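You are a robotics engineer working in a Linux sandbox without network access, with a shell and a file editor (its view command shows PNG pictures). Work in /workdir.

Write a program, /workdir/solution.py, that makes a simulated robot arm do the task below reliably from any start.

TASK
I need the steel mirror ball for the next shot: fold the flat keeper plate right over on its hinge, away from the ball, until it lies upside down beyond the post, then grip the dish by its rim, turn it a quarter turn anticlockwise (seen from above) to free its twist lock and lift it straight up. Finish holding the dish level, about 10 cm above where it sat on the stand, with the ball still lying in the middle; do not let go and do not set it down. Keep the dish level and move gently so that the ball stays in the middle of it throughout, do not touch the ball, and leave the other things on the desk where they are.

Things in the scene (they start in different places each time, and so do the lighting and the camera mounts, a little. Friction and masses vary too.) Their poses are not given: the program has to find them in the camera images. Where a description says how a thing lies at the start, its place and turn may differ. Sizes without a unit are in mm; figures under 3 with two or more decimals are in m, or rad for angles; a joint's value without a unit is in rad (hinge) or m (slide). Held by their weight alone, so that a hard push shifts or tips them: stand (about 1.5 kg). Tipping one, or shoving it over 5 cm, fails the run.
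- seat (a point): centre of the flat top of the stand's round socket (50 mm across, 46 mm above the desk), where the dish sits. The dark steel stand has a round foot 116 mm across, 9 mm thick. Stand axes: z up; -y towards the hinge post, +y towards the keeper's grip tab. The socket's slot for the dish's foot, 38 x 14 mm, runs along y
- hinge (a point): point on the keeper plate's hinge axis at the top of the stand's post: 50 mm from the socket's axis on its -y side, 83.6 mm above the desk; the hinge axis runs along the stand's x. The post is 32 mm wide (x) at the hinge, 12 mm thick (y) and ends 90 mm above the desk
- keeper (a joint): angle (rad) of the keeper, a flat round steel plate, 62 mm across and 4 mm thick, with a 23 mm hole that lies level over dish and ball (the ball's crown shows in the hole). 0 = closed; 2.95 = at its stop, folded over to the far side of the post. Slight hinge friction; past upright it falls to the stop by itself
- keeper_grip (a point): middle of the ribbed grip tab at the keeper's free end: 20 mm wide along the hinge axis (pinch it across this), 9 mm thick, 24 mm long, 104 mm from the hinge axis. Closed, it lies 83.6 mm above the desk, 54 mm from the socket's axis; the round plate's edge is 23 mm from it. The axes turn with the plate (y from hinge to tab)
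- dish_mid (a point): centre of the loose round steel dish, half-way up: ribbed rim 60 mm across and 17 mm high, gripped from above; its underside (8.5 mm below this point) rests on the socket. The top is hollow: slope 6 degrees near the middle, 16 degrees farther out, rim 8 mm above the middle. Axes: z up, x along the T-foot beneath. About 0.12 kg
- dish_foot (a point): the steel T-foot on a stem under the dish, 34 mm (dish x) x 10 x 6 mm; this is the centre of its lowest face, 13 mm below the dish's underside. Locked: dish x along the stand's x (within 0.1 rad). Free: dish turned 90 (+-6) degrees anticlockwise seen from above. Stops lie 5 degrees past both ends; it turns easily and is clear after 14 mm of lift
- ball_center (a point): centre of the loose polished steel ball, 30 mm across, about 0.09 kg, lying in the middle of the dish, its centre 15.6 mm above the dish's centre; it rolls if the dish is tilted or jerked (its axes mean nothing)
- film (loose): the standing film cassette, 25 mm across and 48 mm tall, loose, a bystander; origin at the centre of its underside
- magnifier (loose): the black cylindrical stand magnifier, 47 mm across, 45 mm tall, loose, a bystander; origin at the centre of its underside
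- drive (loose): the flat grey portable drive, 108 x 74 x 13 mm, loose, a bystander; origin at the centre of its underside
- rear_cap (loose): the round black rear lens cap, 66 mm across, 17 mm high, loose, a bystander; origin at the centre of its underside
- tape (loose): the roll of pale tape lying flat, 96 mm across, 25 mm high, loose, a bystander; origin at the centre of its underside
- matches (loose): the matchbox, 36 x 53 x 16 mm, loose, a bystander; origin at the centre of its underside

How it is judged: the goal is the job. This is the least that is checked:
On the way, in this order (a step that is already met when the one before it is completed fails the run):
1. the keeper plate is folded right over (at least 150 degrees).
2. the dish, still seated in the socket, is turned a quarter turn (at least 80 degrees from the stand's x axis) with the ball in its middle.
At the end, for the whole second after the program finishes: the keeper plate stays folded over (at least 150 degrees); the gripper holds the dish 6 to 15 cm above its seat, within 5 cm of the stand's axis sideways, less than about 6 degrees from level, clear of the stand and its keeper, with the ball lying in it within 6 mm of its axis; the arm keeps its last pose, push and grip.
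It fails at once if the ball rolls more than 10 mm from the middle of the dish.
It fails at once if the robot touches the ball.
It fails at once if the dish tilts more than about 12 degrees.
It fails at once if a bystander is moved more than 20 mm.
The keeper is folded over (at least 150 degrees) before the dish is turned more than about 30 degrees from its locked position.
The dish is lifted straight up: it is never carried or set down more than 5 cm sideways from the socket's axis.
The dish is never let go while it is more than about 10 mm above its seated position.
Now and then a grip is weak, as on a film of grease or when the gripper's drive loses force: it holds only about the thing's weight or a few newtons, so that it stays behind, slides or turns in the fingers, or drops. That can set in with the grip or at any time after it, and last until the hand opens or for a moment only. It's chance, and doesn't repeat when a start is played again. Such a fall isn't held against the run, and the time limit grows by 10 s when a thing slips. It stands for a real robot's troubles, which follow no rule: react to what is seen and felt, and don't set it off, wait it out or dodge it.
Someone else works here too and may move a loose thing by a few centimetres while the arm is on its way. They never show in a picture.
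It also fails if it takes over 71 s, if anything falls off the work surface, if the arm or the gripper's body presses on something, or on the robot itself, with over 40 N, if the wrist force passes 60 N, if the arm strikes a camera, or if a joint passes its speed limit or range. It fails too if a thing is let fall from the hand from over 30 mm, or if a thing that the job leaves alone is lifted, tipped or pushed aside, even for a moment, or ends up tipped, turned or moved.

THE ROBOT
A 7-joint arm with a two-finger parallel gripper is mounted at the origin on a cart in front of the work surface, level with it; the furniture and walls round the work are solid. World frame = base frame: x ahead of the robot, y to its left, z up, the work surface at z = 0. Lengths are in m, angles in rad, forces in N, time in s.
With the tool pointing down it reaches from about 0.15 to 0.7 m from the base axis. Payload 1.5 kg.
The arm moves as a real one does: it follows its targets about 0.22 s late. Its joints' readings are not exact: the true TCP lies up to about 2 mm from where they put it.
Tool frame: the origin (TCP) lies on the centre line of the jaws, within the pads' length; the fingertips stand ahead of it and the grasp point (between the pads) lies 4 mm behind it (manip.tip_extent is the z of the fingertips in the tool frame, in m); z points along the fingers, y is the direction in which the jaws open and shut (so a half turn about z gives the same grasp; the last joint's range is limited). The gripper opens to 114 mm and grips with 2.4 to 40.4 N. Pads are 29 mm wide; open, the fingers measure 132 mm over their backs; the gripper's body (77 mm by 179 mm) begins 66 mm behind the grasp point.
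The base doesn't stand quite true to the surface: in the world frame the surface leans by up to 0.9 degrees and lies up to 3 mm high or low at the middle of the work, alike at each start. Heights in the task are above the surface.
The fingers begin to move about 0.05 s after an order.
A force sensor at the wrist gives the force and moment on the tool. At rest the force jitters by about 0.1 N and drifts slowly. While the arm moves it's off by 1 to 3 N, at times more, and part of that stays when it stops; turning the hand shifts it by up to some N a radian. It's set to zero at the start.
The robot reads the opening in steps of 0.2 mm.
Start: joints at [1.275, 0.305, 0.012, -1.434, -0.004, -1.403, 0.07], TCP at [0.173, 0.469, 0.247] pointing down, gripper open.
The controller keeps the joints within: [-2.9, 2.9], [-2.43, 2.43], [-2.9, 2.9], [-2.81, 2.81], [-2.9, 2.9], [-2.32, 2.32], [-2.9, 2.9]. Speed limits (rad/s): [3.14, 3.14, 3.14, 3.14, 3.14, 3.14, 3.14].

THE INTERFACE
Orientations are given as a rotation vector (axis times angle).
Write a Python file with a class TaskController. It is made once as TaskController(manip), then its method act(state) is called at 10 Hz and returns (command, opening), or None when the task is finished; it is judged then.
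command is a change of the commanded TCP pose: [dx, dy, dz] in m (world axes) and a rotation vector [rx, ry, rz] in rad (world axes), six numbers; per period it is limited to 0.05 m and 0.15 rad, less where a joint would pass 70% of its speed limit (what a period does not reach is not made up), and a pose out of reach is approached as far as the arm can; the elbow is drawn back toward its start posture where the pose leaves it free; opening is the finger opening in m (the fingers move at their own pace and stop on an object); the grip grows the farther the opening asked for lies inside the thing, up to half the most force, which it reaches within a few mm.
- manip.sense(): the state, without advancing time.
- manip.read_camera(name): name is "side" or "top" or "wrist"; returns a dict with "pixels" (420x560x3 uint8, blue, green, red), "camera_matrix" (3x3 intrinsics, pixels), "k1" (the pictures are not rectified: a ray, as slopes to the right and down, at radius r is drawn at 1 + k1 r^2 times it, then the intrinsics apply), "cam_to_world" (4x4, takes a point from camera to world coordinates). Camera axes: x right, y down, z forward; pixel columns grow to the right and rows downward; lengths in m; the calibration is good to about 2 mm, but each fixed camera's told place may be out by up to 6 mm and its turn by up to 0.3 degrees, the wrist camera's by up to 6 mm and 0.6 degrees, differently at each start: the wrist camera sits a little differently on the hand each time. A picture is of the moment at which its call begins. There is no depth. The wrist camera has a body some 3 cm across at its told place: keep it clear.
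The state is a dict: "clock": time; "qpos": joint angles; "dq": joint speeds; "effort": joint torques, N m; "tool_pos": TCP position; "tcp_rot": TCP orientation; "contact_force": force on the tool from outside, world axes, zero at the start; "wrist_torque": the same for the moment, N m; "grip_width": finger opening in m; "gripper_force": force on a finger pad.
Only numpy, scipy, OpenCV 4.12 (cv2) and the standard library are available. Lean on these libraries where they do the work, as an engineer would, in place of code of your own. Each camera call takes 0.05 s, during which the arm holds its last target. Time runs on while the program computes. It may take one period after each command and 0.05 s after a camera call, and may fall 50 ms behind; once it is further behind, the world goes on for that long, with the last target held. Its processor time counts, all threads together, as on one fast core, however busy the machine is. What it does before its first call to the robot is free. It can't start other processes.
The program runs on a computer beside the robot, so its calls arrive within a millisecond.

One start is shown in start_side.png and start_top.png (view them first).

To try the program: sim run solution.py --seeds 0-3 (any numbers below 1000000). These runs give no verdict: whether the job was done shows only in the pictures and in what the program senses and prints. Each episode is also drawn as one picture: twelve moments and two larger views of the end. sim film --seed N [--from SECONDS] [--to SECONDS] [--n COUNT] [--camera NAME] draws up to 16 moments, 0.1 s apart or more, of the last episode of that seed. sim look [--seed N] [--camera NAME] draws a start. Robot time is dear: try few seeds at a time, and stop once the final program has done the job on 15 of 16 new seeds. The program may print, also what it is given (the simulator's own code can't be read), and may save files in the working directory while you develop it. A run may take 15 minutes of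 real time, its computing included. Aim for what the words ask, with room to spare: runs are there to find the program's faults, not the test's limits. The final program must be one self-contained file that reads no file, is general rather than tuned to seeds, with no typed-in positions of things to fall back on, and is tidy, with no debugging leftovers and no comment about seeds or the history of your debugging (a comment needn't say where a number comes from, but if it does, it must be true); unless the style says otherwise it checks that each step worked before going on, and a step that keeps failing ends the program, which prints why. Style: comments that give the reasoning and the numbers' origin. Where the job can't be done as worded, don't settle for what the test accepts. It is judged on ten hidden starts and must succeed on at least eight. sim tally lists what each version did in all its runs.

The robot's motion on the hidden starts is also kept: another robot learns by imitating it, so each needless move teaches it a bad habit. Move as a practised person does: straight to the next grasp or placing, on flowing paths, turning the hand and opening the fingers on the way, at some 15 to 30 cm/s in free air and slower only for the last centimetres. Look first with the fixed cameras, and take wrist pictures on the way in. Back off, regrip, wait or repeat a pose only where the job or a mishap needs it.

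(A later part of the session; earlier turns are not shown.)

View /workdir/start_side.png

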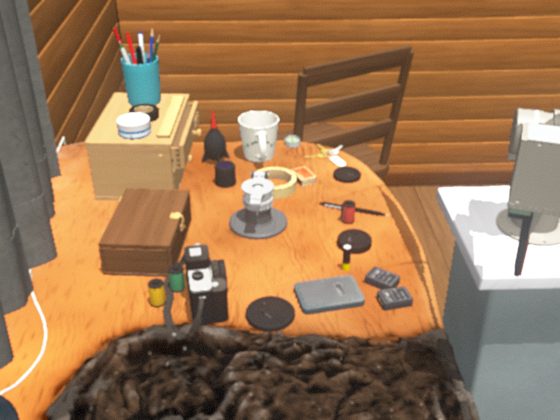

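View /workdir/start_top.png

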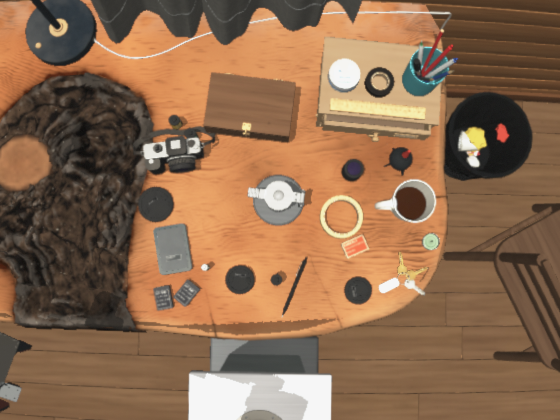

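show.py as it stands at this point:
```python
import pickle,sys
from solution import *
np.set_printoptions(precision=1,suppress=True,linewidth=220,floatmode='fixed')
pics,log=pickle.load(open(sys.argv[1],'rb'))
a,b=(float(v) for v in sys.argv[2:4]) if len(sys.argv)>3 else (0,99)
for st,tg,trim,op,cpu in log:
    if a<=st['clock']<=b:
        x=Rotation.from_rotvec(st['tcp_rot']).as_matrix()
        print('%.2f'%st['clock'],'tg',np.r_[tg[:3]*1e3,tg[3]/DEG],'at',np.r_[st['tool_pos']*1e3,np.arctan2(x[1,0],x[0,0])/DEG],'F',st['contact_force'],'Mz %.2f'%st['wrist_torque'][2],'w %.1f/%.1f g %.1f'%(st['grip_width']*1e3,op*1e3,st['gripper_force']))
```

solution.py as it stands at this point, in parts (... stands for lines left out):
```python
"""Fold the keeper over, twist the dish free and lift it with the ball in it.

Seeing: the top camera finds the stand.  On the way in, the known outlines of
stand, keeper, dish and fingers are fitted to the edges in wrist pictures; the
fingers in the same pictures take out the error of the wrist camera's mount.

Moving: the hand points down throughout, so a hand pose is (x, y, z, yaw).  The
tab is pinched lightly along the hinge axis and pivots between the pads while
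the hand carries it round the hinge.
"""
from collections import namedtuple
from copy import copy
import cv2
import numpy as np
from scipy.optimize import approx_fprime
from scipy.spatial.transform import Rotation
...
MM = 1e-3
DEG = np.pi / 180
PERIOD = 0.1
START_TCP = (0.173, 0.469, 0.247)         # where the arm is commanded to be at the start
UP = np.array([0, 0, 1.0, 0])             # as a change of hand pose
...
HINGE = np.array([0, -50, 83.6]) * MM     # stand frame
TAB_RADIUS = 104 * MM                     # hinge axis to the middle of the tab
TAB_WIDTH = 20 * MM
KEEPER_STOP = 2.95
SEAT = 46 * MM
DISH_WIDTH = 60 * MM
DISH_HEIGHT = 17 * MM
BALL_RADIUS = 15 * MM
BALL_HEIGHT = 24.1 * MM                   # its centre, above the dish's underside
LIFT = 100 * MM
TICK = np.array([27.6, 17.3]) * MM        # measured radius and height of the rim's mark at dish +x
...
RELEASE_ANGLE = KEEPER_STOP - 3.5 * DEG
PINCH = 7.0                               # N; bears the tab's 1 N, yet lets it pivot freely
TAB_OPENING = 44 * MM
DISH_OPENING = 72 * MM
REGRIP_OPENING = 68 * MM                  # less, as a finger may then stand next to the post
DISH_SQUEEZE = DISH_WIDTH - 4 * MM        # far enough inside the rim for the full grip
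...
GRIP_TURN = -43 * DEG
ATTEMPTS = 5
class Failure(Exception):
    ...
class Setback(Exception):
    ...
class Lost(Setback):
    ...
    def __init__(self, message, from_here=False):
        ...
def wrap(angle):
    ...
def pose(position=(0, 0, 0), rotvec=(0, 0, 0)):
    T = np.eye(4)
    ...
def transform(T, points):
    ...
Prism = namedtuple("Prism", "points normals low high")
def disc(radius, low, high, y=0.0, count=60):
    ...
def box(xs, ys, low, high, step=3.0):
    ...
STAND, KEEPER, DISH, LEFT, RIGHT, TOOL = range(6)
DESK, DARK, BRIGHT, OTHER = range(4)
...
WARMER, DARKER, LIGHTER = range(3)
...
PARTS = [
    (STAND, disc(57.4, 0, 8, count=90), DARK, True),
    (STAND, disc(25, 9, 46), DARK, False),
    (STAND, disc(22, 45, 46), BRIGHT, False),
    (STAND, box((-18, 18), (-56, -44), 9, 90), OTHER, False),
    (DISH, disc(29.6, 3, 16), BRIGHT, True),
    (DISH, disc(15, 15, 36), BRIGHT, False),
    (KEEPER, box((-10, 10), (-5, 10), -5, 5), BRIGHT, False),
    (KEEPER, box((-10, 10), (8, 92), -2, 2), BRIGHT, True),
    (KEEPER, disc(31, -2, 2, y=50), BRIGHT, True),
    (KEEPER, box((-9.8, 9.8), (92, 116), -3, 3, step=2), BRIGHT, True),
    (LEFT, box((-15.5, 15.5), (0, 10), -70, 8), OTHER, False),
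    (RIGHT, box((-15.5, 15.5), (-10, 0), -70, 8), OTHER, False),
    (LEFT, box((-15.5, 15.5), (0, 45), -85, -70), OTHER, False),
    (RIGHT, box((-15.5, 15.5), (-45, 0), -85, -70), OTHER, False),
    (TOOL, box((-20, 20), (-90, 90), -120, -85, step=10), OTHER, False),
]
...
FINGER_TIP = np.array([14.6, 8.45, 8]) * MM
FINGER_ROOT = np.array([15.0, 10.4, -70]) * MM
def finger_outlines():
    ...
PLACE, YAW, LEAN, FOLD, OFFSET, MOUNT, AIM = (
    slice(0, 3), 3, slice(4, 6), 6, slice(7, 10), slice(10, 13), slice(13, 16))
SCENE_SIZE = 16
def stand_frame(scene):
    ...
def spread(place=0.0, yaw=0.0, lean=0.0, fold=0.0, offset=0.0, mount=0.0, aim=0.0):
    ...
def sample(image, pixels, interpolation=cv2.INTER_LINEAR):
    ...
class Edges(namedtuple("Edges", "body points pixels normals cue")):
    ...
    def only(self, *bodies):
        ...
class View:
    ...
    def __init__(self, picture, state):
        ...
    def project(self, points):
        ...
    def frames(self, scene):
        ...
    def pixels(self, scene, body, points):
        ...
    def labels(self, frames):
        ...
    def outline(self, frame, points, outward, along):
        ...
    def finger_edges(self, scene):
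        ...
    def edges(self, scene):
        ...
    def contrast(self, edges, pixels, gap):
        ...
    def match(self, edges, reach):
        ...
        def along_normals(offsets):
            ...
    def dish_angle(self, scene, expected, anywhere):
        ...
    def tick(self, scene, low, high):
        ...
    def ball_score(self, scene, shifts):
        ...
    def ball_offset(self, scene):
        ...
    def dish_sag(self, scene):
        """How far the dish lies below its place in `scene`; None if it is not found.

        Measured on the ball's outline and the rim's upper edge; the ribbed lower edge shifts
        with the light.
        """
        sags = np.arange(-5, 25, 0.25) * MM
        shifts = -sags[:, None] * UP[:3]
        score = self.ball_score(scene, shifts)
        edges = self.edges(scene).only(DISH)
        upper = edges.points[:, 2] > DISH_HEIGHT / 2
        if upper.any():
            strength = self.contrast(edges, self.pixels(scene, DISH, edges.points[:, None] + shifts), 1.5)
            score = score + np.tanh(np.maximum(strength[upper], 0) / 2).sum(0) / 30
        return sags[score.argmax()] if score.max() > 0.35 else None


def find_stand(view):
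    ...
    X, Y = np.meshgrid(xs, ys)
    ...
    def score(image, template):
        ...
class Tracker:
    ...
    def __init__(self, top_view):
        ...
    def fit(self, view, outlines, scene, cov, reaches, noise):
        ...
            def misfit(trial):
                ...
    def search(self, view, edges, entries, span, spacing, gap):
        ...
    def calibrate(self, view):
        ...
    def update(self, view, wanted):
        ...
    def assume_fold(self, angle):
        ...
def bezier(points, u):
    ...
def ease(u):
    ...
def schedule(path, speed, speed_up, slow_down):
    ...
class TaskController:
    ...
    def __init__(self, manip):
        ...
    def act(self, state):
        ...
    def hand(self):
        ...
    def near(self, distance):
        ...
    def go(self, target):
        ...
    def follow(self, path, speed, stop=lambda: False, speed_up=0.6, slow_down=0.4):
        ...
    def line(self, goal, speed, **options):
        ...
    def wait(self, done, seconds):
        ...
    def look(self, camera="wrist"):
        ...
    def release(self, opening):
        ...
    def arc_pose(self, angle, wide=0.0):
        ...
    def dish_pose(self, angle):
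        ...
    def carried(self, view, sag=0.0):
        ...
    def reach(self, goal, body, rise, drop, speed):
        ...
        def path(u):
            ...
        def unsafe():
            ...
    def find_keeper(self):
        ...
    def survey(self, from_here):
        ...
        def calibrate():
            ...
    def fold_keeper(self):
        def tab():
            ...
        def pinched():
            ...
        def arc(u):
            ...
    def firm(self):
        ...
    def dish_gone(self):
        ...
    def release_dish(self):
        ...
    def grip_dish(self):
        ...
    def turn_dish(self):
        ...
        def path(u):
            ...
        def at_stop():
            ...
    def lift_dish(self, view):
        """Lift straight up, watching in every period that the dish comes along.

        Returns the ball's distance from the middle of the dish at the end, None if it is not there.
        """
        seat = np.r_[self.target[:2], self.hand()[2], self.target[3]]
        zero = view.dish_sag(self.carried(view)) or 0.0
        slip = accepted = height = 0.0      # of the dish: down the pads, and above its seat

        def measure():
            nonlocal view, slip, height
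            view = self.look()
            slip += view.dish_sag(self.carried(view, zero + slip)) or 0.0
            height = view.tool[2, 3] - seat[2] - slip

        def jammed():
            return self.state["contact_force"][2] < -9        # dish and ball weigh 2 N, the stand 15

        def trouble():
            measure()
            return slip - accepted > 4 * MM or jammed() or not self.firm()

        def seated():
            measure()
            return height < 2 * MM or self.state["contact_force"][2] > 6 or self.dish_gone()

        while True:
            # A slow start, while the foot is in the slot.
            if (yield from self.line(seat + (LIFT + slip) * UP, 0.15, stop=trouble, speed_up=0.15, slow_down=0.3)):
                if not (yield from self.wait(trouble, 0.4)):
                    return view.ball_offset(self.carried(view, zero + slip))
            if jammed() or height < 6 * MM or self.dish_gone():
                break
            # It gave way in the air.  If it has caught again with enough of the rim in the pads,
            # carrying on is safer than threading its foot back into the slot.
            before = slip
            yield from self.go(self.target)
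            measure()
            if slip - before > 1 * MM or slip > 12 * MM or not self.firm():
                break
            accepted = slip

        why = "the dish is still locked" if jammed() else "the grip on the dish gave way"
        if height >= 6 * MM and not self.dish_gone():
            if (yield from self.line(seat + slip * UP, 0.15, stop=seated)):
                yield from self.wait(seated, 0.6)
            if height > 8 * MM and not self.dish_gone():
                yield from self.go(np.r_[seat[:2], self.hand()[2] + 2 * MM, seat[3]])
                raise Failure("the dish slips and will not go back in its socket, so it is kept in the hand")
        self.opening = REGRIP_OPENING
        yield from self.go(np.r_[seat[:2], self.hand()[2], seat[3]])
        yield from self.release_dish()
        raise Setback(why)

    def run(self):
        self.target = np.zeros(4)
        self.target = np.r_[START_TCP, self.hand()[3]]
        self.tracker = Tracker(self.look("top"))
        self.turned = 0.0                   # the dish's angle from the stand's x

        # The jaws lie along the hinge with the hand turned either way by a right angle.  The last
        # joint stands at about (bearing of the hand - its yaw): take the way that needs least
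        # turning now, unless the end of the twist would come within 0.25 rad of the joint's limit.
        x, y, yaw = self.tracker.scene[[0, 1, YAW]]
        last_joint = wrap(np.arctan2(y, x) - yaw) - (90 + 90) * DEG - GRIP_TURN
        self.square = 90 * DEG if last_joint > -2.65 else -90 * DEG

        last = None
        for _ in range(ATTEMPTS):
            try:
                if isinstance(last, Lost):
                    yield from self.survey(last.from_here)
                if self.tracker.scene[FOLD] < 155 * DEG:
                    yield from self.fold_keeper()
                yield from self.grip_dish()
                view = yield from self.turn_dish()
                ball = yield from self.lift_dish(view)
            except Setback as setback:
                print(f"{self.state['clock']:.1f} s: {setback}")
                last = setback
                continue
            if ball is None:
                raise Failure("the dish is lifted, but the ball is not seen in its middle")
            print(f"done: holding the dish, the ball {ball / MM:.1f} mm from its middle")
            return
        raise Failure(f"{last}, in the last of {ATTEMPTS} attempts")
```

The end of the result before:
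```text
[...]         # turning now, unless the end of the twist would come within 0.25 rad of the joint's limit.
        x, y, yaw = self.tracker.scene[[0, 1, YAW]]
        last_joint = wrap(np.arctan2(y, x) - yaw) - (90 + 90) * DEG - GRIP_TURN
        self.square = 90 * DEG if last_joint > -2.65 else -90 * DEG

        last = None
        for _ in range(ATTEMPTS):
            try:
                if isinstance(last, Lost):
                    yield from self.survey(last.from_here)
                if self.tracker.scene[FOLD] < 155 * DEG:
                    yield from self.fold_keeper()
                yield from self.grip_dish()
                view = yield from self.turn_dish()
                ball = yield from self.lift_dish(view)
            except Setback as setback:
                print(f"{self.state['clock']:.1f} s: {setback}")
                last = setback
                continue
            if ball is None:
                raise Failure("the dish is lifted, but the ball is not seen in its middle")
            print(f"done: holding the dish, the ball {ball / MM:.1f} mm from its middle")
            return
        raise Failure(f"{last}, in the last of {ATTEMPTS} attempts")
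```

```bash
cd /workdir; python3 show.py d/r_1550.pkl 12.3 17|cut -c1-130; python3 - <<'E'
import pickle,cv2,numpy as np
pics,log=pickle.load(open('d/r_1550.pkl','rb'))
P=[p for p in pics if 14.3<p[0]['clock']<16.3][:8]
cv2.imwrite('d/s.png',np.vstack([np.hstack([cv2.putText(cv2.resize(p[1]['pixels'][190:400,200:420],None,fx=2,fy=2,interpolation=cv2.INTER_CUBIC),'%.2f'%p[0]['clock'],(5,25),0,.8,(255,255,255),2) for p in P[i:i+4]]) for i in (0,4)]))
E
sim tally
```

View /workdir/d/s.png

```text
12.37 tg [ 556.9  -73.4   45.1 -121.6] at [ 557.6  -72.5   51.4 -122.0] F [ 0.4 -1.3 -0.0] Mz 0.01 w 72.1/72.0 g 0.0
12.47 tg [ 556.9  -73.4   45.1 -121.6] at [ 557.4  -72.8   48.0 -122.0] F [-0.2 -0.8 -0.1] Mz 0.02 w 72.1/56.0 g 0.0
12.57 tg [ 556.9  -73.4   45.1 -121.6] at [ 557.3  -73.0   46.2 -121.9] F [ 0.0 -0.9 -0.1] Mz 0.03 w 69.6/56.0 g 0.0
12.67 tg [ 556.9  -73.4   45.1 -121.6] at [ 557.3  -73.2   45.4 -121.9] F [ 0.2 -1.2 -0.1] Mz 0.02 w 60.0/56.0 g 0.3
12.77 tg [ 556.9  -73.4   47.9 -120.6] at [ 557.3  -73.2   45.4 -121.9] F [-0.8 -0.6  4.5] Mz 0.02 w 59.4/56.0 g 20.2
12.87 tg [ 556.9  -73.4   47.9 -118.9] at [ 557.5  -73.3   45.0 -121.9] F [-0.8 -0.8  1.8] Mz 0.02 w 59.4/56.0 g 19.5
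12.97 tg [ 556.9  -73.4   48.0 -115.4] at [ 557.5  -73.3   44.3 -121.5] F [ 0.2 -1.0  2.2] Mz -0.00 w 59.4/56.0 g 17.9
13.07 tg [ 556.9  -73.4   48.0 -110.6] at [ 557.5  -73.5   44.0 -120.4] F [ 0.4 -0.7  1.5] Mz -0.01 w 59.4/56.0 g 17.9
13.17 tg [ 556.9  -73.4   47.9 -104.5] at [ 557.4  -73.5   44.0 -118.3] F [-0.0 -0.5 -0.8] Mz 0.01 w 59.4/56.0 g 17.9
13.27 tg [556.9 -73.4  47.8 -97.6] at [ 557.2  -73.6   44.0 -115.0] F [ 0.4 -1.3  0.2] Mz -0.01 w 59.4/56.0 g 17.9
13.37 tg [556.9 -73.4  47.7 -90.7] at [ 557.0  -73.9   44.0 -110.4] F [ 0.0 -1.5 -0.9] Mz 0.00 w 59.4/56.0 g 17.9
13.47 tg [556.9 -73.4  47.7 -83.8] at [ 556.9  -74.1   44.1 -104.8] F [ 0.4 -1.9  0.0] Mz -0.01 w 59.4/56.0 g 17.9
13.57 tg [556.9 -73.4  47.6 -77.0] at [557.1 -74.6  44.1 -98.6] F [ 0.9 -1.1 -0.6] Mz -0.00 w 59.4/56.0 g 17.9
13.67 tg [556.9 -73.4  47.5 -70.1] at [557.2 -75.0  44.1 -92.1] F [ 0.2 -0.7  0.0] Mz -0.02 w 59.4/56.0 g 17.9
13.77 tg [556.9 -73.4  47.4 -63.2] at [557.3 -74.9  44.1 -85.3] F [ 0.7 -1.8 -0.1] Mz 0.00 w 59.4/56.0 g 17.9
13.87 tg [556.9 -73.4  47.3 -56.3] at [557.3 -75.0  44.1 -78.5] F [ 0.6 -0.3 -1.2] Mz 0.00 w 59.4/56.0 g 17.9
13.97 tg [556.9 -73.4  47.3 -50.0] at [557.4 -74.7  44.1 -71.6] F [ 0.6 -1.4  0.1] Mz 0.00 w 59.4/56.0 g 17.9
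14.07 tg [556.9 -73.4  47.2 -44.6] at [557.6 -74.6  44.1 -64.7] F [ 1.4 -1.2 -0.4] Mz -0.00 w 59.4/56.0 g 17.9
14.17 tg [556.9 -73.4  47.1 -40.1] at [557.7 -74.8  44.1 -58.1] F [ 0.6 -0.9 -0.1] Mz 0.02 w 59.4/56.0 g 17.9
14.27 tg [556.9 -73.4  47.1 -36.5] at [557.6 -74.7  44.1 -52.1] F [-0.1 -0.8  0.3] Mz 0.01 w 59.4/56.0 g 17.9
14.37 tg [556.9 -73.4  47.0 -33.9] at [557.8 -74.5  44.1 -46.6] F [1.0 0.0 0.3] Mz 0.01 w 59.4/56.0 g 17.9
14.47 tg [556.9 -73.4  47.0 -32.4] at [557.9 -74.5  44.1 -42.1] F [ 1.3 -0.8  1.0] Mz -0.00 w 59.4/56.0 g 17.9
14.57 tg [556.9 -73.4  47.0 -31.5] at [558.0 -74.5  44.1 -38.4] F [ 0.7 -0.8  0.2] Mz 0.02 w 59.4/56.0 g 17.9
14.67 tg [556.9 -73.4  47.0 -31.2] at [558.1 -74.5  44.1 -35.7] F [ 1.2 -0.7  0.8] Mz 0.02 w 59.4/56.0 g 17.9
14.77 tg [556.9 -73.4  47.0 -31.2] at [558.1 -74.5  44.1 -33.8] F [ 1.6 -0.7  0.1] Mz 0.01 w 59.4/56.0 g 17.9
14.87 tg [556.9 -73.4  48.7 -31.2] at [557.3 -74.3  44.1 -32.6] F [ 0.9 -0.7 -0.4] Mz 0.03 w 59.4/56.0 g 17.9
15.07 tg [556.9 -73.4  53.7 -31.2] at [556.2 -73.9  44.5 -31.7] F [ 2.2 -0.8 -1.1] Mz 0.01 w 59.4/56.0 g 17.9
15.22 tg [556.9 -73.4  62.2 -31.2] at [555.2 -73.2  46.0 -31.5] F [ 1.5 -1.0 -1.8] Mz 0.03 w 59.4/56.0 g 17.9
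15.37 tg [556.9 -73.4  51.8 -31.2] at [555.3 -72.5  49.7 -31.4] F [ 0.9 -0.5 -2.2] Mz 0.02 w 59.4/68.0 g 20.2
15.52 tg [556.9 -73.4  51.8 -31.2] at [556.7 -72.9  56.8 -31.4] F [ 0.7 -0.2  0.5] Mz 0.00 w 61.8/68.0 g 0.0
15.62 tg [557.9 -73.6  47.1 -31.6] at [558.0 -73.3  57.6 -31.4] F [ 0.6 -0.3 -0.6] Mz 0.01 w 67.2/68.0 g 0.0
15.77 tg [558.3 -73.7  45.2 -31.8] at [557.9 -73.7  57.1 -31.5] F [ 0.5 -0.4  0.4] Mz 0.02 w 67.9/68.0 g 0.0
15.87 tg [558.4 -73.8  45.3 -31.8] at [559.0 -73.8  54.1 -31.6] F [0.9 0.0 0.2] Mz 0.01 w 67.9/68.0 g 0.0
16.02 tg [558.4 -73.8  45.3 -31.8] at [559.4 -73.8  48.9 -31.8] F [ 0.7 -0.3 -0.4] Mz 0.01 w 67.9/56.0 g 0.0
16.12 tg [558.4 -73.8  45.3 -31.8] at [559.2 -73.8  46.9 -32.0] F [ 0.8 -0.2  0.1] Mz 0.05 w 65.5/56.0 g 0.0
16.22 tg [558.4 -73.8  47.8 -31.3] at [558.8 -73.9  46.0 -32.1] F [ 1.1 -0.1  2.4] Mz 0.02 w 59.4/56.0 g 20.2
16.32 tg [558.4 -73.8  48.0 -31.1] at [558.8 -73.9  46.0 -32.1] F [ 0.9 -0.3  4.5] Mz 0.01 w 59.4/56.0 g 20.2
16.42 tg [558.4 -73.8  49.7 -31.1] at [558.8 -73.9  46.0 -32.0] F [ 1.2 -0.8  3.9] Mz -0.00 w 59.4/56.0 g 20.2
16.62 tg [558.4 -73.8  54.8 -31.1] at [558.4 -73.7  46.1 -31.3] F [ 1.9 -0.4 -0.1] Mz 0.02 w 59.4/56.0 g 20.2
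16.77 tg [558.4 -73.8  63.2 -31.1] at [557.0 -73.0  46.3 -31.2] F [ 0.8 -0.3 -2.6] Mz 0.02 w 59.4/56.0 g 20.2
16.92 tg [558.4 -73.8  75.1 -31.1] at [557.1 -73.1  48.2 -31.2] F [ 1.0 -0.7 -2.5] Mz 0.03 w 59.4/56.0 g 20.2
version 1, probe.py: 6 runs, on seeds 0-5; peak wrist force 0 N, highest fall 0 mm, largest shift of a thing to be left alone 0 mm
version 2, probe.py: 2 runs, on seeds 2-3; peak wrist force 1 N, highest fall 0 mm, largest shift of a thing to be left alone 0 mm
version 3, dev.py: 2 runs, on seeds 2-3; peak wrist force 14 N, highest fall 0 mm, largest shift of a thing to be left alone 0 mm
version 4, dev.py: 2 runs, on seeds 2-3; peak wrist force 13 N, highest fall 0 mm, largest shift of a thing to be left alone 0 mm
version 5, dev.py: 4 runs, on seeds 10-13; peak wrist force 14 N, highest fall 0 mm, largest shift of a thing to be left alone 0 mm
version 6, dev.py: 3 runs, on seeds 10-12; peak wrist force 11 N, highest fall 0 mm, largest shift of a thing to be left alone 0 mm
version 7, dev.py: 2 runs, on seeds 14-15; peak wrist force 8 N, highest fall 0 mm, largest shift of a thing to be left alone 0 mm
version 8, dev.py: 2 runs, on seeds 16-17; peak wrist force 8 N, highest fall 0 mm, largest shift of a thing to be left alone 0 mm
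version 9, dev.py: 1 runs, on seeds 18; peak wrist force 10 N, highest fall 1 mm, largest shift of a thing to be left alone 0 mm
version 10, dev.py: 2 runs, on seeds 14-15; peak wrist force 8 N, highest fall 0 mm, largest shift of a thing to be left alone 0 mm
version 11, dev.py: 6 runs, on seeds 20-25; peak wrist force 9 N, highest fall 0 mm, largest shift of a thing to be left alone 0 mm
version 12, dev.py: 2 runs, on seeds 20,22; peak wrist force 8 N, highest fall 3 mm, largest shift of a thing to be left alone 0 mm
The program as it stands hasn't run.
Traceback (most recent call last):
  File "<stdin>", line 4, in <module>
ValueError: all the input array dimensions except for the concatenation axis must match exactly, but along dimension 1, the array at index 0 has size 1760 and the array at index 1 has size 1320
```

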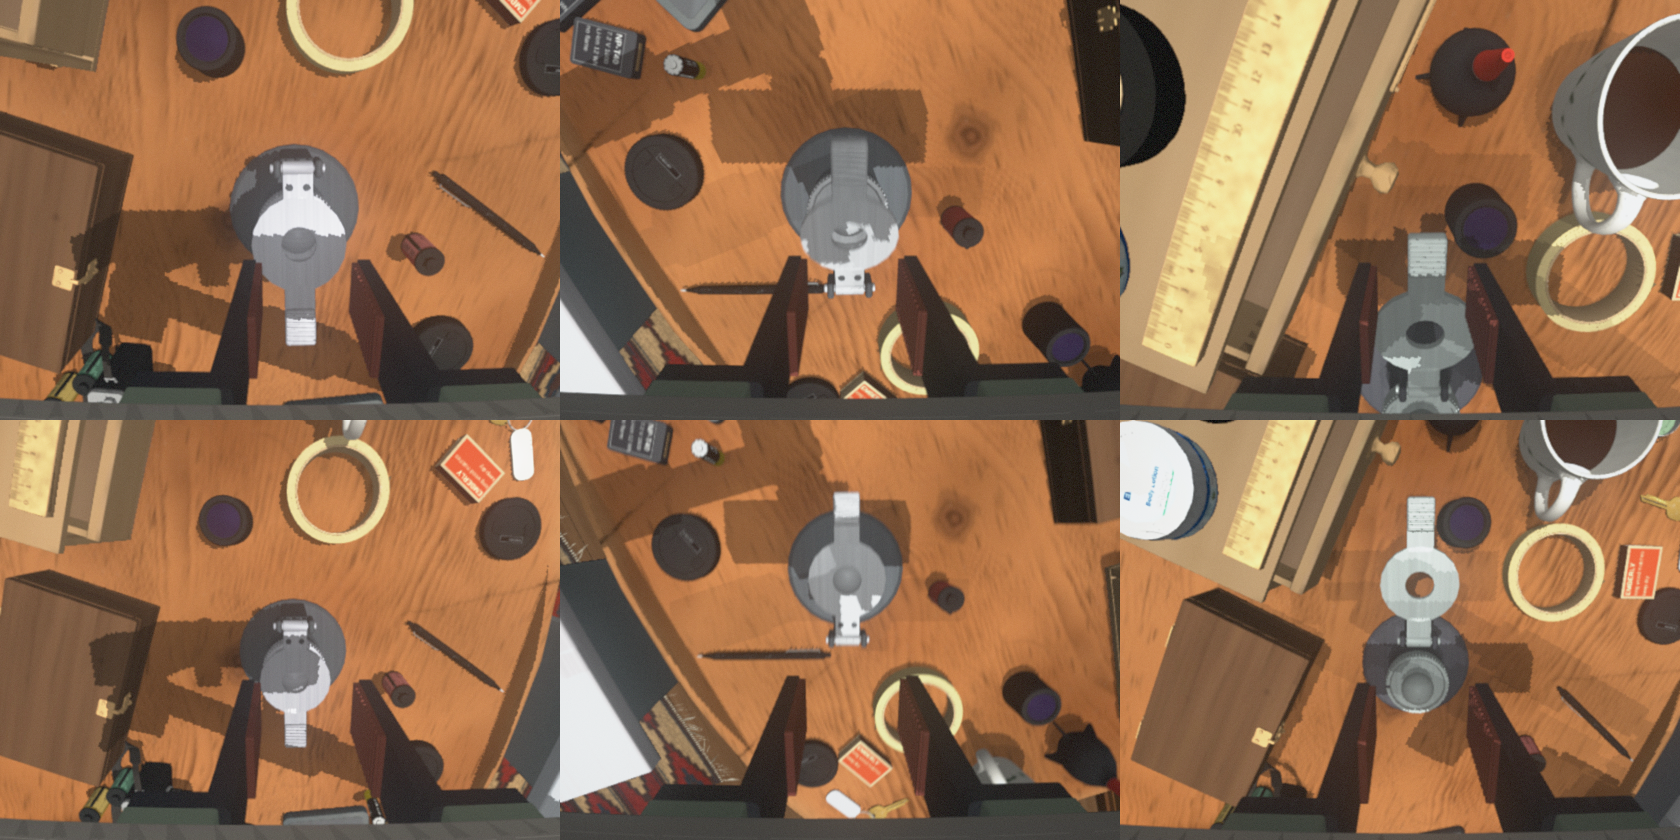

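```bash
cd /workdir; python3 - <<'E'
s=open('solution.py').read()
def rep(a,b,n=1):
    global s
    assert s.count(a)==n,(a,s.count(a))
    s=s.replace(a,b)
rep("np.arange(-5, 25, 0.25)","np.arange(-10, 25, 0.25)")
rep('''        slip = accepted = height = 0.0      # of the dish: down the pads, and above its seat

        def measure():
            nonlocal view, slip, height
            view = self.look()
''','''        slip = accepted = height = 0.0      # of the dish: down the pads, and above its seat
        climb = 0.0                         # of the hand, since the picture before

        def measure():
            nonlocal view, slip, height, climb
            before, view = view, self.look()
            climb = view.tool[2, 3] - before.tool[2, 3]
''')
rep('''            measure()
            return height < 2 * MM or self.state''','''            # Not while the hand still rises: a grip that came back would take the dish up with it.
            measure()
            return height + max(climb, 0) < 2.5 * MM or self.state''')
rep('''            return height + max(climb, 0) < 2.5 * MM or self.state["contact_force"][2] > 6 or self.dish_gone()''','''            down = height < 2 * MM and climb < 2 * MM
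            return down or self.state["contact_force"][2] > 6 or self.dish_gone()''')
rep('''        if height >= 6 * MM and not self.dish_gone():
            if (yield from self.line(seat + slip * UP, 0.15, stop=seated)):
                yield from self.wait(seated, 0.6)
''','''        if not self.dish_gone():
            if height < 6 * MM:             # turn back at once, before the pads ride off the rim
                yield from self.go(seat + slip * UP)
            if (yield from self.line(seat + slip * UP, 0.15, stop=seated)):
                yield from self.wait(seated, 0.8)
''')
rep('''        self.opening = REGRIP_OPENING
        yield from self.go(np.r_[seat[:2], self.hand()[2], seat[3]])
''','''        yield from self.go(np.r_[seat[:2], self.hand()[2], seat[3]])
''')
rep("self.target = np.zeros(4)\n","self.target = np.zeros(4)           # only for hand() to unwrap the first yaw against\n")
rep("fingers in the same pictures take out","fingers in the first of them take out")
open('solution.py','w').write(s)
E
python3 mk.py stay; sim run dev.py --seeds 17; python3 show.py d/r_1949.pkl 10.5 13.5|cut -c1-130; sed -n 300,575p solution.py
```

```text
seed 17: ran (16.9 s)
  peaks (forces smoothed over 0.04 s; joint_speed as a share of its limit): {'wrist_N': 8.52, 'joint_speed': 0.34}
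  printed:
    12.4 s: the grip on the dish gave way
    done: holding the dish, the ball 0.0 mm from its middle
    [0.00] [0.00] [0.00] [0.62] [0.80] [0.87] [0.95] [0.92] [0.00] [0.00] [0.96] [1.00] [1.00] [0.92] [0.84] [0.85] [0.94] a1.8 a1.7 a1.8 a89.2 s-0.8 s0.0 <stay 11.3> s2.0 s2.0 s5.2 s6.8 s1.2 [0.95] [0.93] a92.2 a91.9 a92.2 s0.2 s0.0 s0.0 s-0.2 s0.0 s0.2 s-0.2 s0.0 s0.0 s0.0 s0.0 s0.0 s0.0 s0.0 s0.2
    d/r_1949.pkl yaw -5 sq 90 [586.4, 4.6, -1.5, -79.4, 7.2, 7.5, 2934.2, 0.3, 0.2, 0.0, 2.2, 0.5, 5.8, -6.0, -6.1, -1.9] cpu 0.110 q7 2.16
seed 17 drawn, picture: /workdir/pics/film_35_17.png
1 run
10.50 tg [587.1   4.1  49.6 118.6] at [588.3   2.2  44.9  99.0] F [-0.4  0.2  1.7] Mz -0.03 w 59.4/56.0 g 20.2
10.60 tg [587.1   4.1  49.6 122.8] at [588.3   2.7  44.9 105.5] F [-0.7  0.6  2.2] Mz -0.00 w 59.4/56.0 g 20.2
10.70 tg [587.1   4.1  49.7 126.0] at [588.3   2.9  44.9 111.4] F [-0.2 -0.6  1.6] Mz -0.03 w 59.4/56.0 g 20.2
10.80 tg [587.1   4.1  49.7 128.3] at [588.3   2.9  45.0 116.5] F [-0.6  0.6  1.6] Mz -0.02 w 59.4/56.0 g 20.2
10.90 tg [587.1   4.1  49.7 129.4] at [588.2   2.8  45.0 120.8] F [-0.6 -0.4  1.7] Mz -0.03 w 59.4/56.0 g 20.2
11.00 tg [587.1   4.1  49.8 130.3] at [588.2   2.9  45.0 124.1] F [-0.0  0.4  1.4] Mz -0.02 w 59.4/56.0 g 20.2
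11.10 tg [587.1   4.1  49.8 130.3] at [588.2   3.0  45.0 126.4] F [0.2 0.5 1.4] Mz -0.02 w 59.4/56.0 g 20.2
11.20 tg [587.1   4.1  49.8 130.3] at [588.1   3.2  45.0 128.1] F [-0.0  0.2 -0.2] Mz -0.02 w 59.4/56.0 g 20.2
11.30 tg [587.1   4.1  51.5 130.3] at [587.4   3.3  45.2 129.1] F [ 0.5 -0.0 -2.4] Mz 0.01 w 59.4/56.0 g 20.2
11.50 tg [587.1   4.1  56.6 130.3] at [585.5   4.0  46.9 129.9] F [-0.4  0.0  0.3] Mz -0.00 w 60.7/56.0 g 0.0
11.65 tg [587.1   4.1  65.0 130.3] at [585.5   4.7  49.5 130.1] F [-0.5 -0.7  0.1] Mz 0.00 w 61.5/56.0 g 0.0
11.80 tg [587.1   4.1  54.7 130.3] at [586.2   4.3  53.6 130.0] F [ 0.1 -0.2 -0.2] Mz -0.02 w 61.5/56.0 g 0.0
11.95 tg [587.1   4.1  54.7 130.3] at [586.7   4.0  59.7 130.0] F [-0.5  0.1  0.2] Mz -0.01 w 61.5/56.0 g 0.2
12.10 tg [587.1   4.1  59.9 130.3] at [587.7   3.9  59.9 130.0] F [-0.0 -0.8  0.4] Mz -0.01 w 61.5/56.0 g 0.2
12.25 tg [587.1   4.1  59.9 130.3] at [588.6   3.7  59.3 130.0] F [-0.5 -0.3  0.6] Mz -0.01 w 61.5/68.0 g 0.3
12.35 tg [587.1   4.1  59.9 130.3] at [588.2   3.8  58.8 130.0] F [ 0.3 -0.4  0.3] Mz -0.01 w 64.0/68.0 g 0.0
12.45 tg [587.2   4.2  54.1 131.0] at [587.3   4.1  59.0 130.0] F [-0.1 -0.2 -0.1] Mz 0.01 w 67.5/68.0 g 0.0
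12.60 tg [587.2   4.3  48.7 131.8] at [587.4   4.7  59.2 130.1] F [-0.5 -0.1  0.5] Mz 0.00 w 67.9/68.0 g 0.0
12.70 tg [587.1   4.4  44.8 132.4] at [587.6   4.4  57.3 130.4] F [-0.2  0.0  0.5] Mz -0.00 w 67.9/68.0 g 0.0
12.85 tg [587.1   4.4  44.5 132.4] at [589.7   4.5  53.0 131.1] F [0.7 0.1 0.6] Mz 0.01 w 67.9/68.0 g 0.0
12.95 tg [587.1   4.4  44.5 132.4] at [589.1   4.5  49.3 131.5] F [-0.2  0.4  0.1] Mz 0.00 w 67.9/68.0 g 0.0
13.05 tg [587.1   4.4  44.5 132.4] at [588.1   4.4  46.6 131.9] F [0.1 0.0 0.3] Mz -0.00 w 67.9/56.0 g 0.0
13.15 tg [587.1   4.4  44.5 132.4] at [587.8   4.5  45.2 132.0] F [-0.1 -0.3  0.3] Mz -0.01 w 65.5/56.0 g 0.0
13.25 tg [587.1   4.4  47.0 131.8] at [587.5   4.3  44.8 132.1] F [-0.5 -0.2  1.7] Mz 0.01 w 59.4/56.0 g 20.2
13.35 tg [587.1   4.4  47.1 130.5] at [587.5   4.3  44.8 132.1] F [-0.1 -0.2  2.3] Mz -0.03 w 59.4/56.0 g 20.2
13.45 tg [587.1   4.4  47.2 130.1] at [587.5   4.3  44.8 132.1] F [ 0.3 -0.4  2.4] Mz -0.01 w 59.4/56.0 g 20.2
        pixels = self.pixels(scene, DISH, np.dstack([r * np.cos(a), r * np.sin(a), np.full_like(a, TICK[1])]))
        light = cv2.blur(sample(self.light, pixels), (9, 1))
        # The tick is 4.5 degrees wide and crosses the rim: darker than both sides at every radius.
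        flank = 18
        dip = (np.minimum(light[:, :-2 * flank], light[:, 2 * flank:]) - light[:, flank:-flank]).min(0)
        if dip.max() < 0.15:
            return None
        near = (abs(np.arange(len(dip)) - dip.argmax()) < flank) * np.maximum(dip, 0)
        return np.average(angles[flank:-flank], weights=near)

    def ball_score(self, scene, shifts):
        """How well (up to 1) the ball's outline shows at each shift from the middle of the dish."""
        centres = transform(self.frames(scene)[DISH], shifts + [0, 0, BALL_HEIGHT])
        sight = centres.mean(0) / np.linalg.norm(centres.mean(0))
        ring = Rotation.align_vectors(sight, UP[:3])[0].apply(disc(1, 0, 0).normals)
        light = cv2.blur(self.light, (3, 3))
        inner, outer = (sample(light, self.project(centres[:, None] + radius * ring))
                        for radius in (BALL_RADIUS - 0.8 * MM, BALL_RADIUS + 0.8 * MM))
        # The ball is darker at its limb than the dish; capping keeps shadows' edges from winning.
        return np.clip((outer - inner) / 0.04, -0.5, 1).mean(1)

    def ball_offset(self, scene):
        """Distance of the ball from the dish's axis; None if it is not found within 6 mm."""
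        shifts = np.mgrid[-6:6.1:0.5, -6:6.1:0.5, 0:1].reshape(3, -1).T * MM
        shifts = shifts[np.linalg.norm(shifts, axis=1) < 6 * MM]
        score = self.ball_score(scene, shifts)
        return np.linalg.norm(shifts[score.argmax()]) if score.max() > 0.25 else None

    def dish_sag(self, scene):
        """How far the dish lies below its place in `scene`; None if it is not found.

        Measured on the ball's outline and the rim's upper edge; the ribbed lower edge shifts
        with the light.
        """
        sags = np.arange(-10, 25, 0.25) * MM
        shifts = -sags[:, None] * UP[:3]
        score = self.ball_score(scene, shifts)
        edges = self.edges(scene).only(DISH)
        upper = edges.points[:, 2] > DISH_HEIGHT / 2
        if upper.any():
            strength = self.contrast(edges, self.pixels(scene, DISH, edges.points[:, None] + shifts), 1.5)
            score = score + np.tanh(np.maximum(strength[upper], 0) / 2).sum(0) / 30
        return sags[score.argmax()] if score.max() > 0.35 else None


def find_stand(view):
    """Rough (x, y, yaw) of the stand: its outline from above, matched over the arm's reach."""
    cell = 3 * MM
    xs, ys = np.arange(0.15, 0.80, cell), np.arange(-0.45, 0.45, cell)
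    X, Y = np.meshgrid(xs, ys)
    plane = np.dstack([X, Y, np.full_like(X, HINGE[2])])
    pixels = view.project(transform(np.linalg.inv(view.picture["cam_to_world"]), plane))
    white = sample(view.picture["pixels"].min(2), pixels).astype(np.float32)
    steel = -sample(view.warmth, pixels)
    half = 25
    gx, gy = np.meshgrid(*[np.arange(-half, half + 1) * cell / MM] * 2)

    def score(image, template):
        return cv2.matchTemplate(image, template.astype(np.float32), cv2.TM_CCOEFF_NORMED)

    radius = np.hypot(gx, gy)
    # A round grey foot with a bright middle; seen from above, the foot is 55 mm in this plane.
    where = score(steel, radius < 55) + score(white, radius < 31)
    _, best, _, (col, row) = cv2.minMaxLoc(where)
    if best < 1.0:
        raise Failure("the stand is not to be seen in the top picture")
    row0, col0 = max(row - 3, 0), max(col - 3, 0)
    patch = white[row0:row + 2 * half + 4, col0:col + 2 * half + 4]
    trials = []
    for yaw in np.arange(-180, 180, 4) * DEG:
        x, y = gx * np.cos(yaw) + gy * np.sin(yaw), gy * np.cos(yaw) - gx * np.sin(yaw)
        keeper = (radius < 31) | ((abs(x) < 10) & (y > -55) & (y < 66))
        _, value, _, (c, r) = cv2.minMaxLoc(score(patch, keeper))
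        trials.append((value, xs[col0 + c + half], ys[row0 + r + half], yaw))
    return max(trials)[1:]


class Tracker:
    """Kalman filter on the scene vector, measured by the outlines' fit to each picture."""

    def __init__(self, top_view):
        self.scene = np.zeros(SCENE_SIZE)
        self.scene[[0, 1, YAW]] = find_stand(top_view)
        # The task sheet's bounds: fixed camera 6 mm and 0.3 degrees at 1.3 m, wrist camera 6 mm
        # and 0.6 degrees, surface 3 mm and 0.9 degrees.  The dish has a little play.
        self.cov = spread(place=(10 * MM, 10 * MM, 2 * MM), yaw=3 * DEG, lean=0.5 * DEG, fold=0.3 * DEG,
                          offset=(0.7 * MM, 0.7 * MM, 0.1 * MM), mount=3.5 * MM, aim=0.35 * DEG)
        self.finger_views, self.calibrated = [], False

    def fit(self, view, outlines, scene, cov, reaches, noise):
        """Refine `scene` on ever shorter searches for the edges of outlines(scene).

        Returns the scene, its covariance and, for each body with enough outline in view, the
        share of that outline that lies on an edge.
        """
        prior, prior_info = scene, np.linalg.inv(cov)
        for reach in reaches:
            edges = outlines(scene)
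            if len(edges.body) < 20:
                return prior, cov, {}
            targets, found = view.match(edges, reach)

            def misfit(trial):
                return ((view.pixels(trial, edges.body, edges.points) - targets) * edges.normals).sum(1)

            error, J = misfit(scene), approx_fprime(scene, misfit, 1e-6)
            step = np.zeros(SCENE_SIZE)
            for scale in np.geomspace(reach, max(reach / 5, 0.7), 5):     # Cauchy weights, tightening
                weight = found / (1 + ((error + J @ step) / scale) ** 2) / noise ** 2
                info = prior_info + (J.T * weight) @ J
                step = np.linalg.solve(info, prior_info @ (prior - scene) - (J.T * weight) @ error)
            scene = scene + step
        on_edge = found & (abs(error + J @ step) < 1.5)
        shares = {body: on_edge[edges.body == body].mean() for body in range(TOOL)
                  if (edges.body == body).sum() >= 20}
        return scene, np.linalg.inv(info), shares

    def search(self, view, edges, entries, span, spacing, gap):
        """The scene with its `entries` shifted, over a grid, to where `edges` show best."""
        moves = np.eye(SCENE_SIZE)[entries]
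        slopes = np.stack([view.pixels(self.scene + MM * move, edges.body, edges.points) - edges.pixels
                           for move in moves], axis=1) / MM
        axis = np.arange(-span, span + spacing / 2, spacing)
        shifts = np.stack(np.meshgrid(*[axis] * len(moves)), axis=-1).reshape(-1, len(moves))
        strength = view.contrast(edges, edges.pixels[:, None] + shifts @ slopes, gap)
        return self.scene + shifts[np.tanh(np.maximum(strength, 0) / 2).sum(0).argmax()] @ moves

    def calibrate(self, view):
        """Find the wrist camera's mount from the outline of the fingers.

        As the desk passes behind them, the brightest value of each pixel over a few pictures
        leaves the black fingers on a bright ground, whatever dark things were there.
        """
        self.finger_views = [old for old in self.finger_views if abs(old.opening - view.opening) < 0.5 * MM] + [view]
        if len(self.finger_views) < 3:
            return
        pixels = np.max([old.picture["pixels"] for old in self.finger_views], axis=0)
        blend = View({**view.picture, "pixels": pixels}, view.state)
        start = self.search(blend, blend.finger_edges(self.scene), MOUNT, 9 * MM, 1.2 * MM, 2)
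        scene, cov, shares = self.fit(blend, blend.finger_edges, start, self.cov, (4, 3), noise=0.7)
        if min(shares.values()) > 0.85:
            self.scene, self.cov, self.calibrated = scene, cov, True

    def update(self, view, wanted):
        """Take in a picture if the foot and the `wanted` body fit it.

        Returns the share of the wanted body's outline that fits, 0 if the picture was of no use.
        """
        if not self.calibrated:
            self.calibrate(view)
            return 0
        edges = view.edges(self.scene)
        if min((edges.body == STAND).sum(), (edges.body == wanted).sum()) < 20:
            return 0
        # The joint readings' error changes as the arm moves, and the stand may creep.
        cov = self.cov + spread(place=0.3 * MM, yaw=0.15 * DEG, offset=(0.1 * MM, 0.1 * MM, 0))
        start, reaches = self.scene, (10, 5, 3)
        for moved in (False, True):
            if moved:       # no fit where it was thought to be: try up to 6 cm around
                start, reaches = self.search(view, edges, slice(0, 2), 60 * MM, 3 * MM, 3), (16, 10, 5, 3)
                cov = cov + spread(place=(20 * MM, 20 * MM, 0), yaw=8 * DEG)
            # Single edges scatter by half a pixel, but neighbours err together.
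            scene, new_cov, shares = self.fit(view, view.edges, start, cov, reaches, noise=1.5)
            if min(shares.get(STAND, 0), shares.get(wanted, 0)) > 0.55:
                self.scene, self.cov = scene, new_cov
                return shares[wanted]
        return 0

    def assume_fold(self, angle):
        """Take the keeper to lie near `angle`; moving it may have nudged the stand and the dish."""
        self.scene, self.cov = self.scene.copy(), self.cov.copy()
        self.scene[FOLD] = angle
        self.cov[FOLD] = self.cov[:, FOLD] = 0
        self.cov += spread(place=(1.5 * MM, 1.5 * MM, 0), yaw=1 * DEG, offset=(0.7 * MM, 0.7 * MM, 0),
                           fold=(1 if angle in (0, KEEPER_STOP) else 10) * DEG)


# -------------------------------------------------------------------- motion

def bezier(points, u):
    while len(points) > 1:
        points = [a + u * (b - a) for a, b in zip(points, points[1:])]
    return points[0]


def ease(u):
    u = np.clip(u, 0, 1)
    return u * u * (3 - 2 * u)


def schedule(path, speed, speed_up, slow_down):
    """Times at which to pass equally spaced values of the path's parameter, from rest to rest.

    A radian of turn counts as 0.25 m, which keeps it within the 0.15 rad allowed per period.
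    """
    u = np.linspace(0, 1, 61)
    steps = np.linalg.norm(np.diff([path(v) for v in u], axis=0) * [1, 1, 1, 0.25], axis=1) + 1e-9
    done = np.r_[0, np.cumsum(steps)]
    v = np.minimum(speed, np.sqrt(2 * np.minimum(speed_up * done, slow_down * (done[-1] - done))))
    return np.r_[0, np.cumsum(2 * steps / (v[1:] + v[:-1]))], u


class TaskController:
    """Runs the job as a generator that yields one command per period."""

    def __init__(self, manip):
        self.manip = manip
        self.job = self.run()

    def act(self, state):
        self.state = state
        try:
            return next(self.job, None)
        except Failure as failure:
            print("stopped:", failure)
            return None

    # ---- the arm

    def hand(self):
        """Measured hand pose, its yaw continuous with the target's."""
        x_axis = Rotation.from_rotvec(self.state["tcp_rot"]).apply([1, 0, 0])
        yaw = np.arctan2(x_axis[1], x_axis[0])
        return np.r_[self.state["tool_pos"], self.target[3] + wrap(yaw - self.target[3])]

    def near(self, distance):
        return np.linalg.norm((self.hand() - self.target)[:3]) < distance

    def go(self, target):
        """One period towards `target`, within the period's limits so that nothing is lost."""
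        step = target - self.target
        step /= max(1, np.linalg.norm(step[:3]) / 0.049, abs(step[3]) / 0.149)
        self.target = self.target + step
        yield np.r_[step[:3], 0, 0, step[3]], self.opening

    def follow(self, path, speed, stop=lambda: False, speed_up=0.6, slow_down=0.4):
        """Move along path(0..1), asking stop() every period.  Returns whether the end was reached."""
        times, us = schedule(path, speed, speed_up, slow_down)
        self.state = self.manip.sense()
        start, u = self.state["clock"], 0.0
        while u < 1:
            if stop():
                return False
            u = np.interp(self.state["clock"] + PERIOD - start, times, us)
            yield from self.go(path(u))
        return True

    def line(self, goal, speed, **options):
        start = self.target
        return (yield from self.follow(lambda u: start + u * (goal - start), speed, **options))

    def wait(self, done, seconds):
        """Keep the target until done(), for `seconds` at most.  Returns whether it came true."""
        end = self.state["clock"] + seconds - 0.01
        while not done():
            if self.state["clock"] > end:
                return False
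            yield from self.go(self.target)
        return True

    def look(self, camera="wrist"):
        view = View(self.manip.read_camera(camera), self.state)
        self.state = self.manip.sense()
        return view

    def release(self, opening):
        self.opening = opening
        yield from self.wait(lambda: self.state["grip_width"] > opening - 3 * MM, 0.6)

    # ---- hand poses

    def arc_pose(self, angle, wide=0.0):
        """Hand pose with the grasp point, 4 mm above the TCP, on the tab at keeper angle `angle`.

        The arc hangs on the closed plate's centre, which the pictures fix best; the stand's
        lean, which they fix poorly, is too slight to matter here.
```

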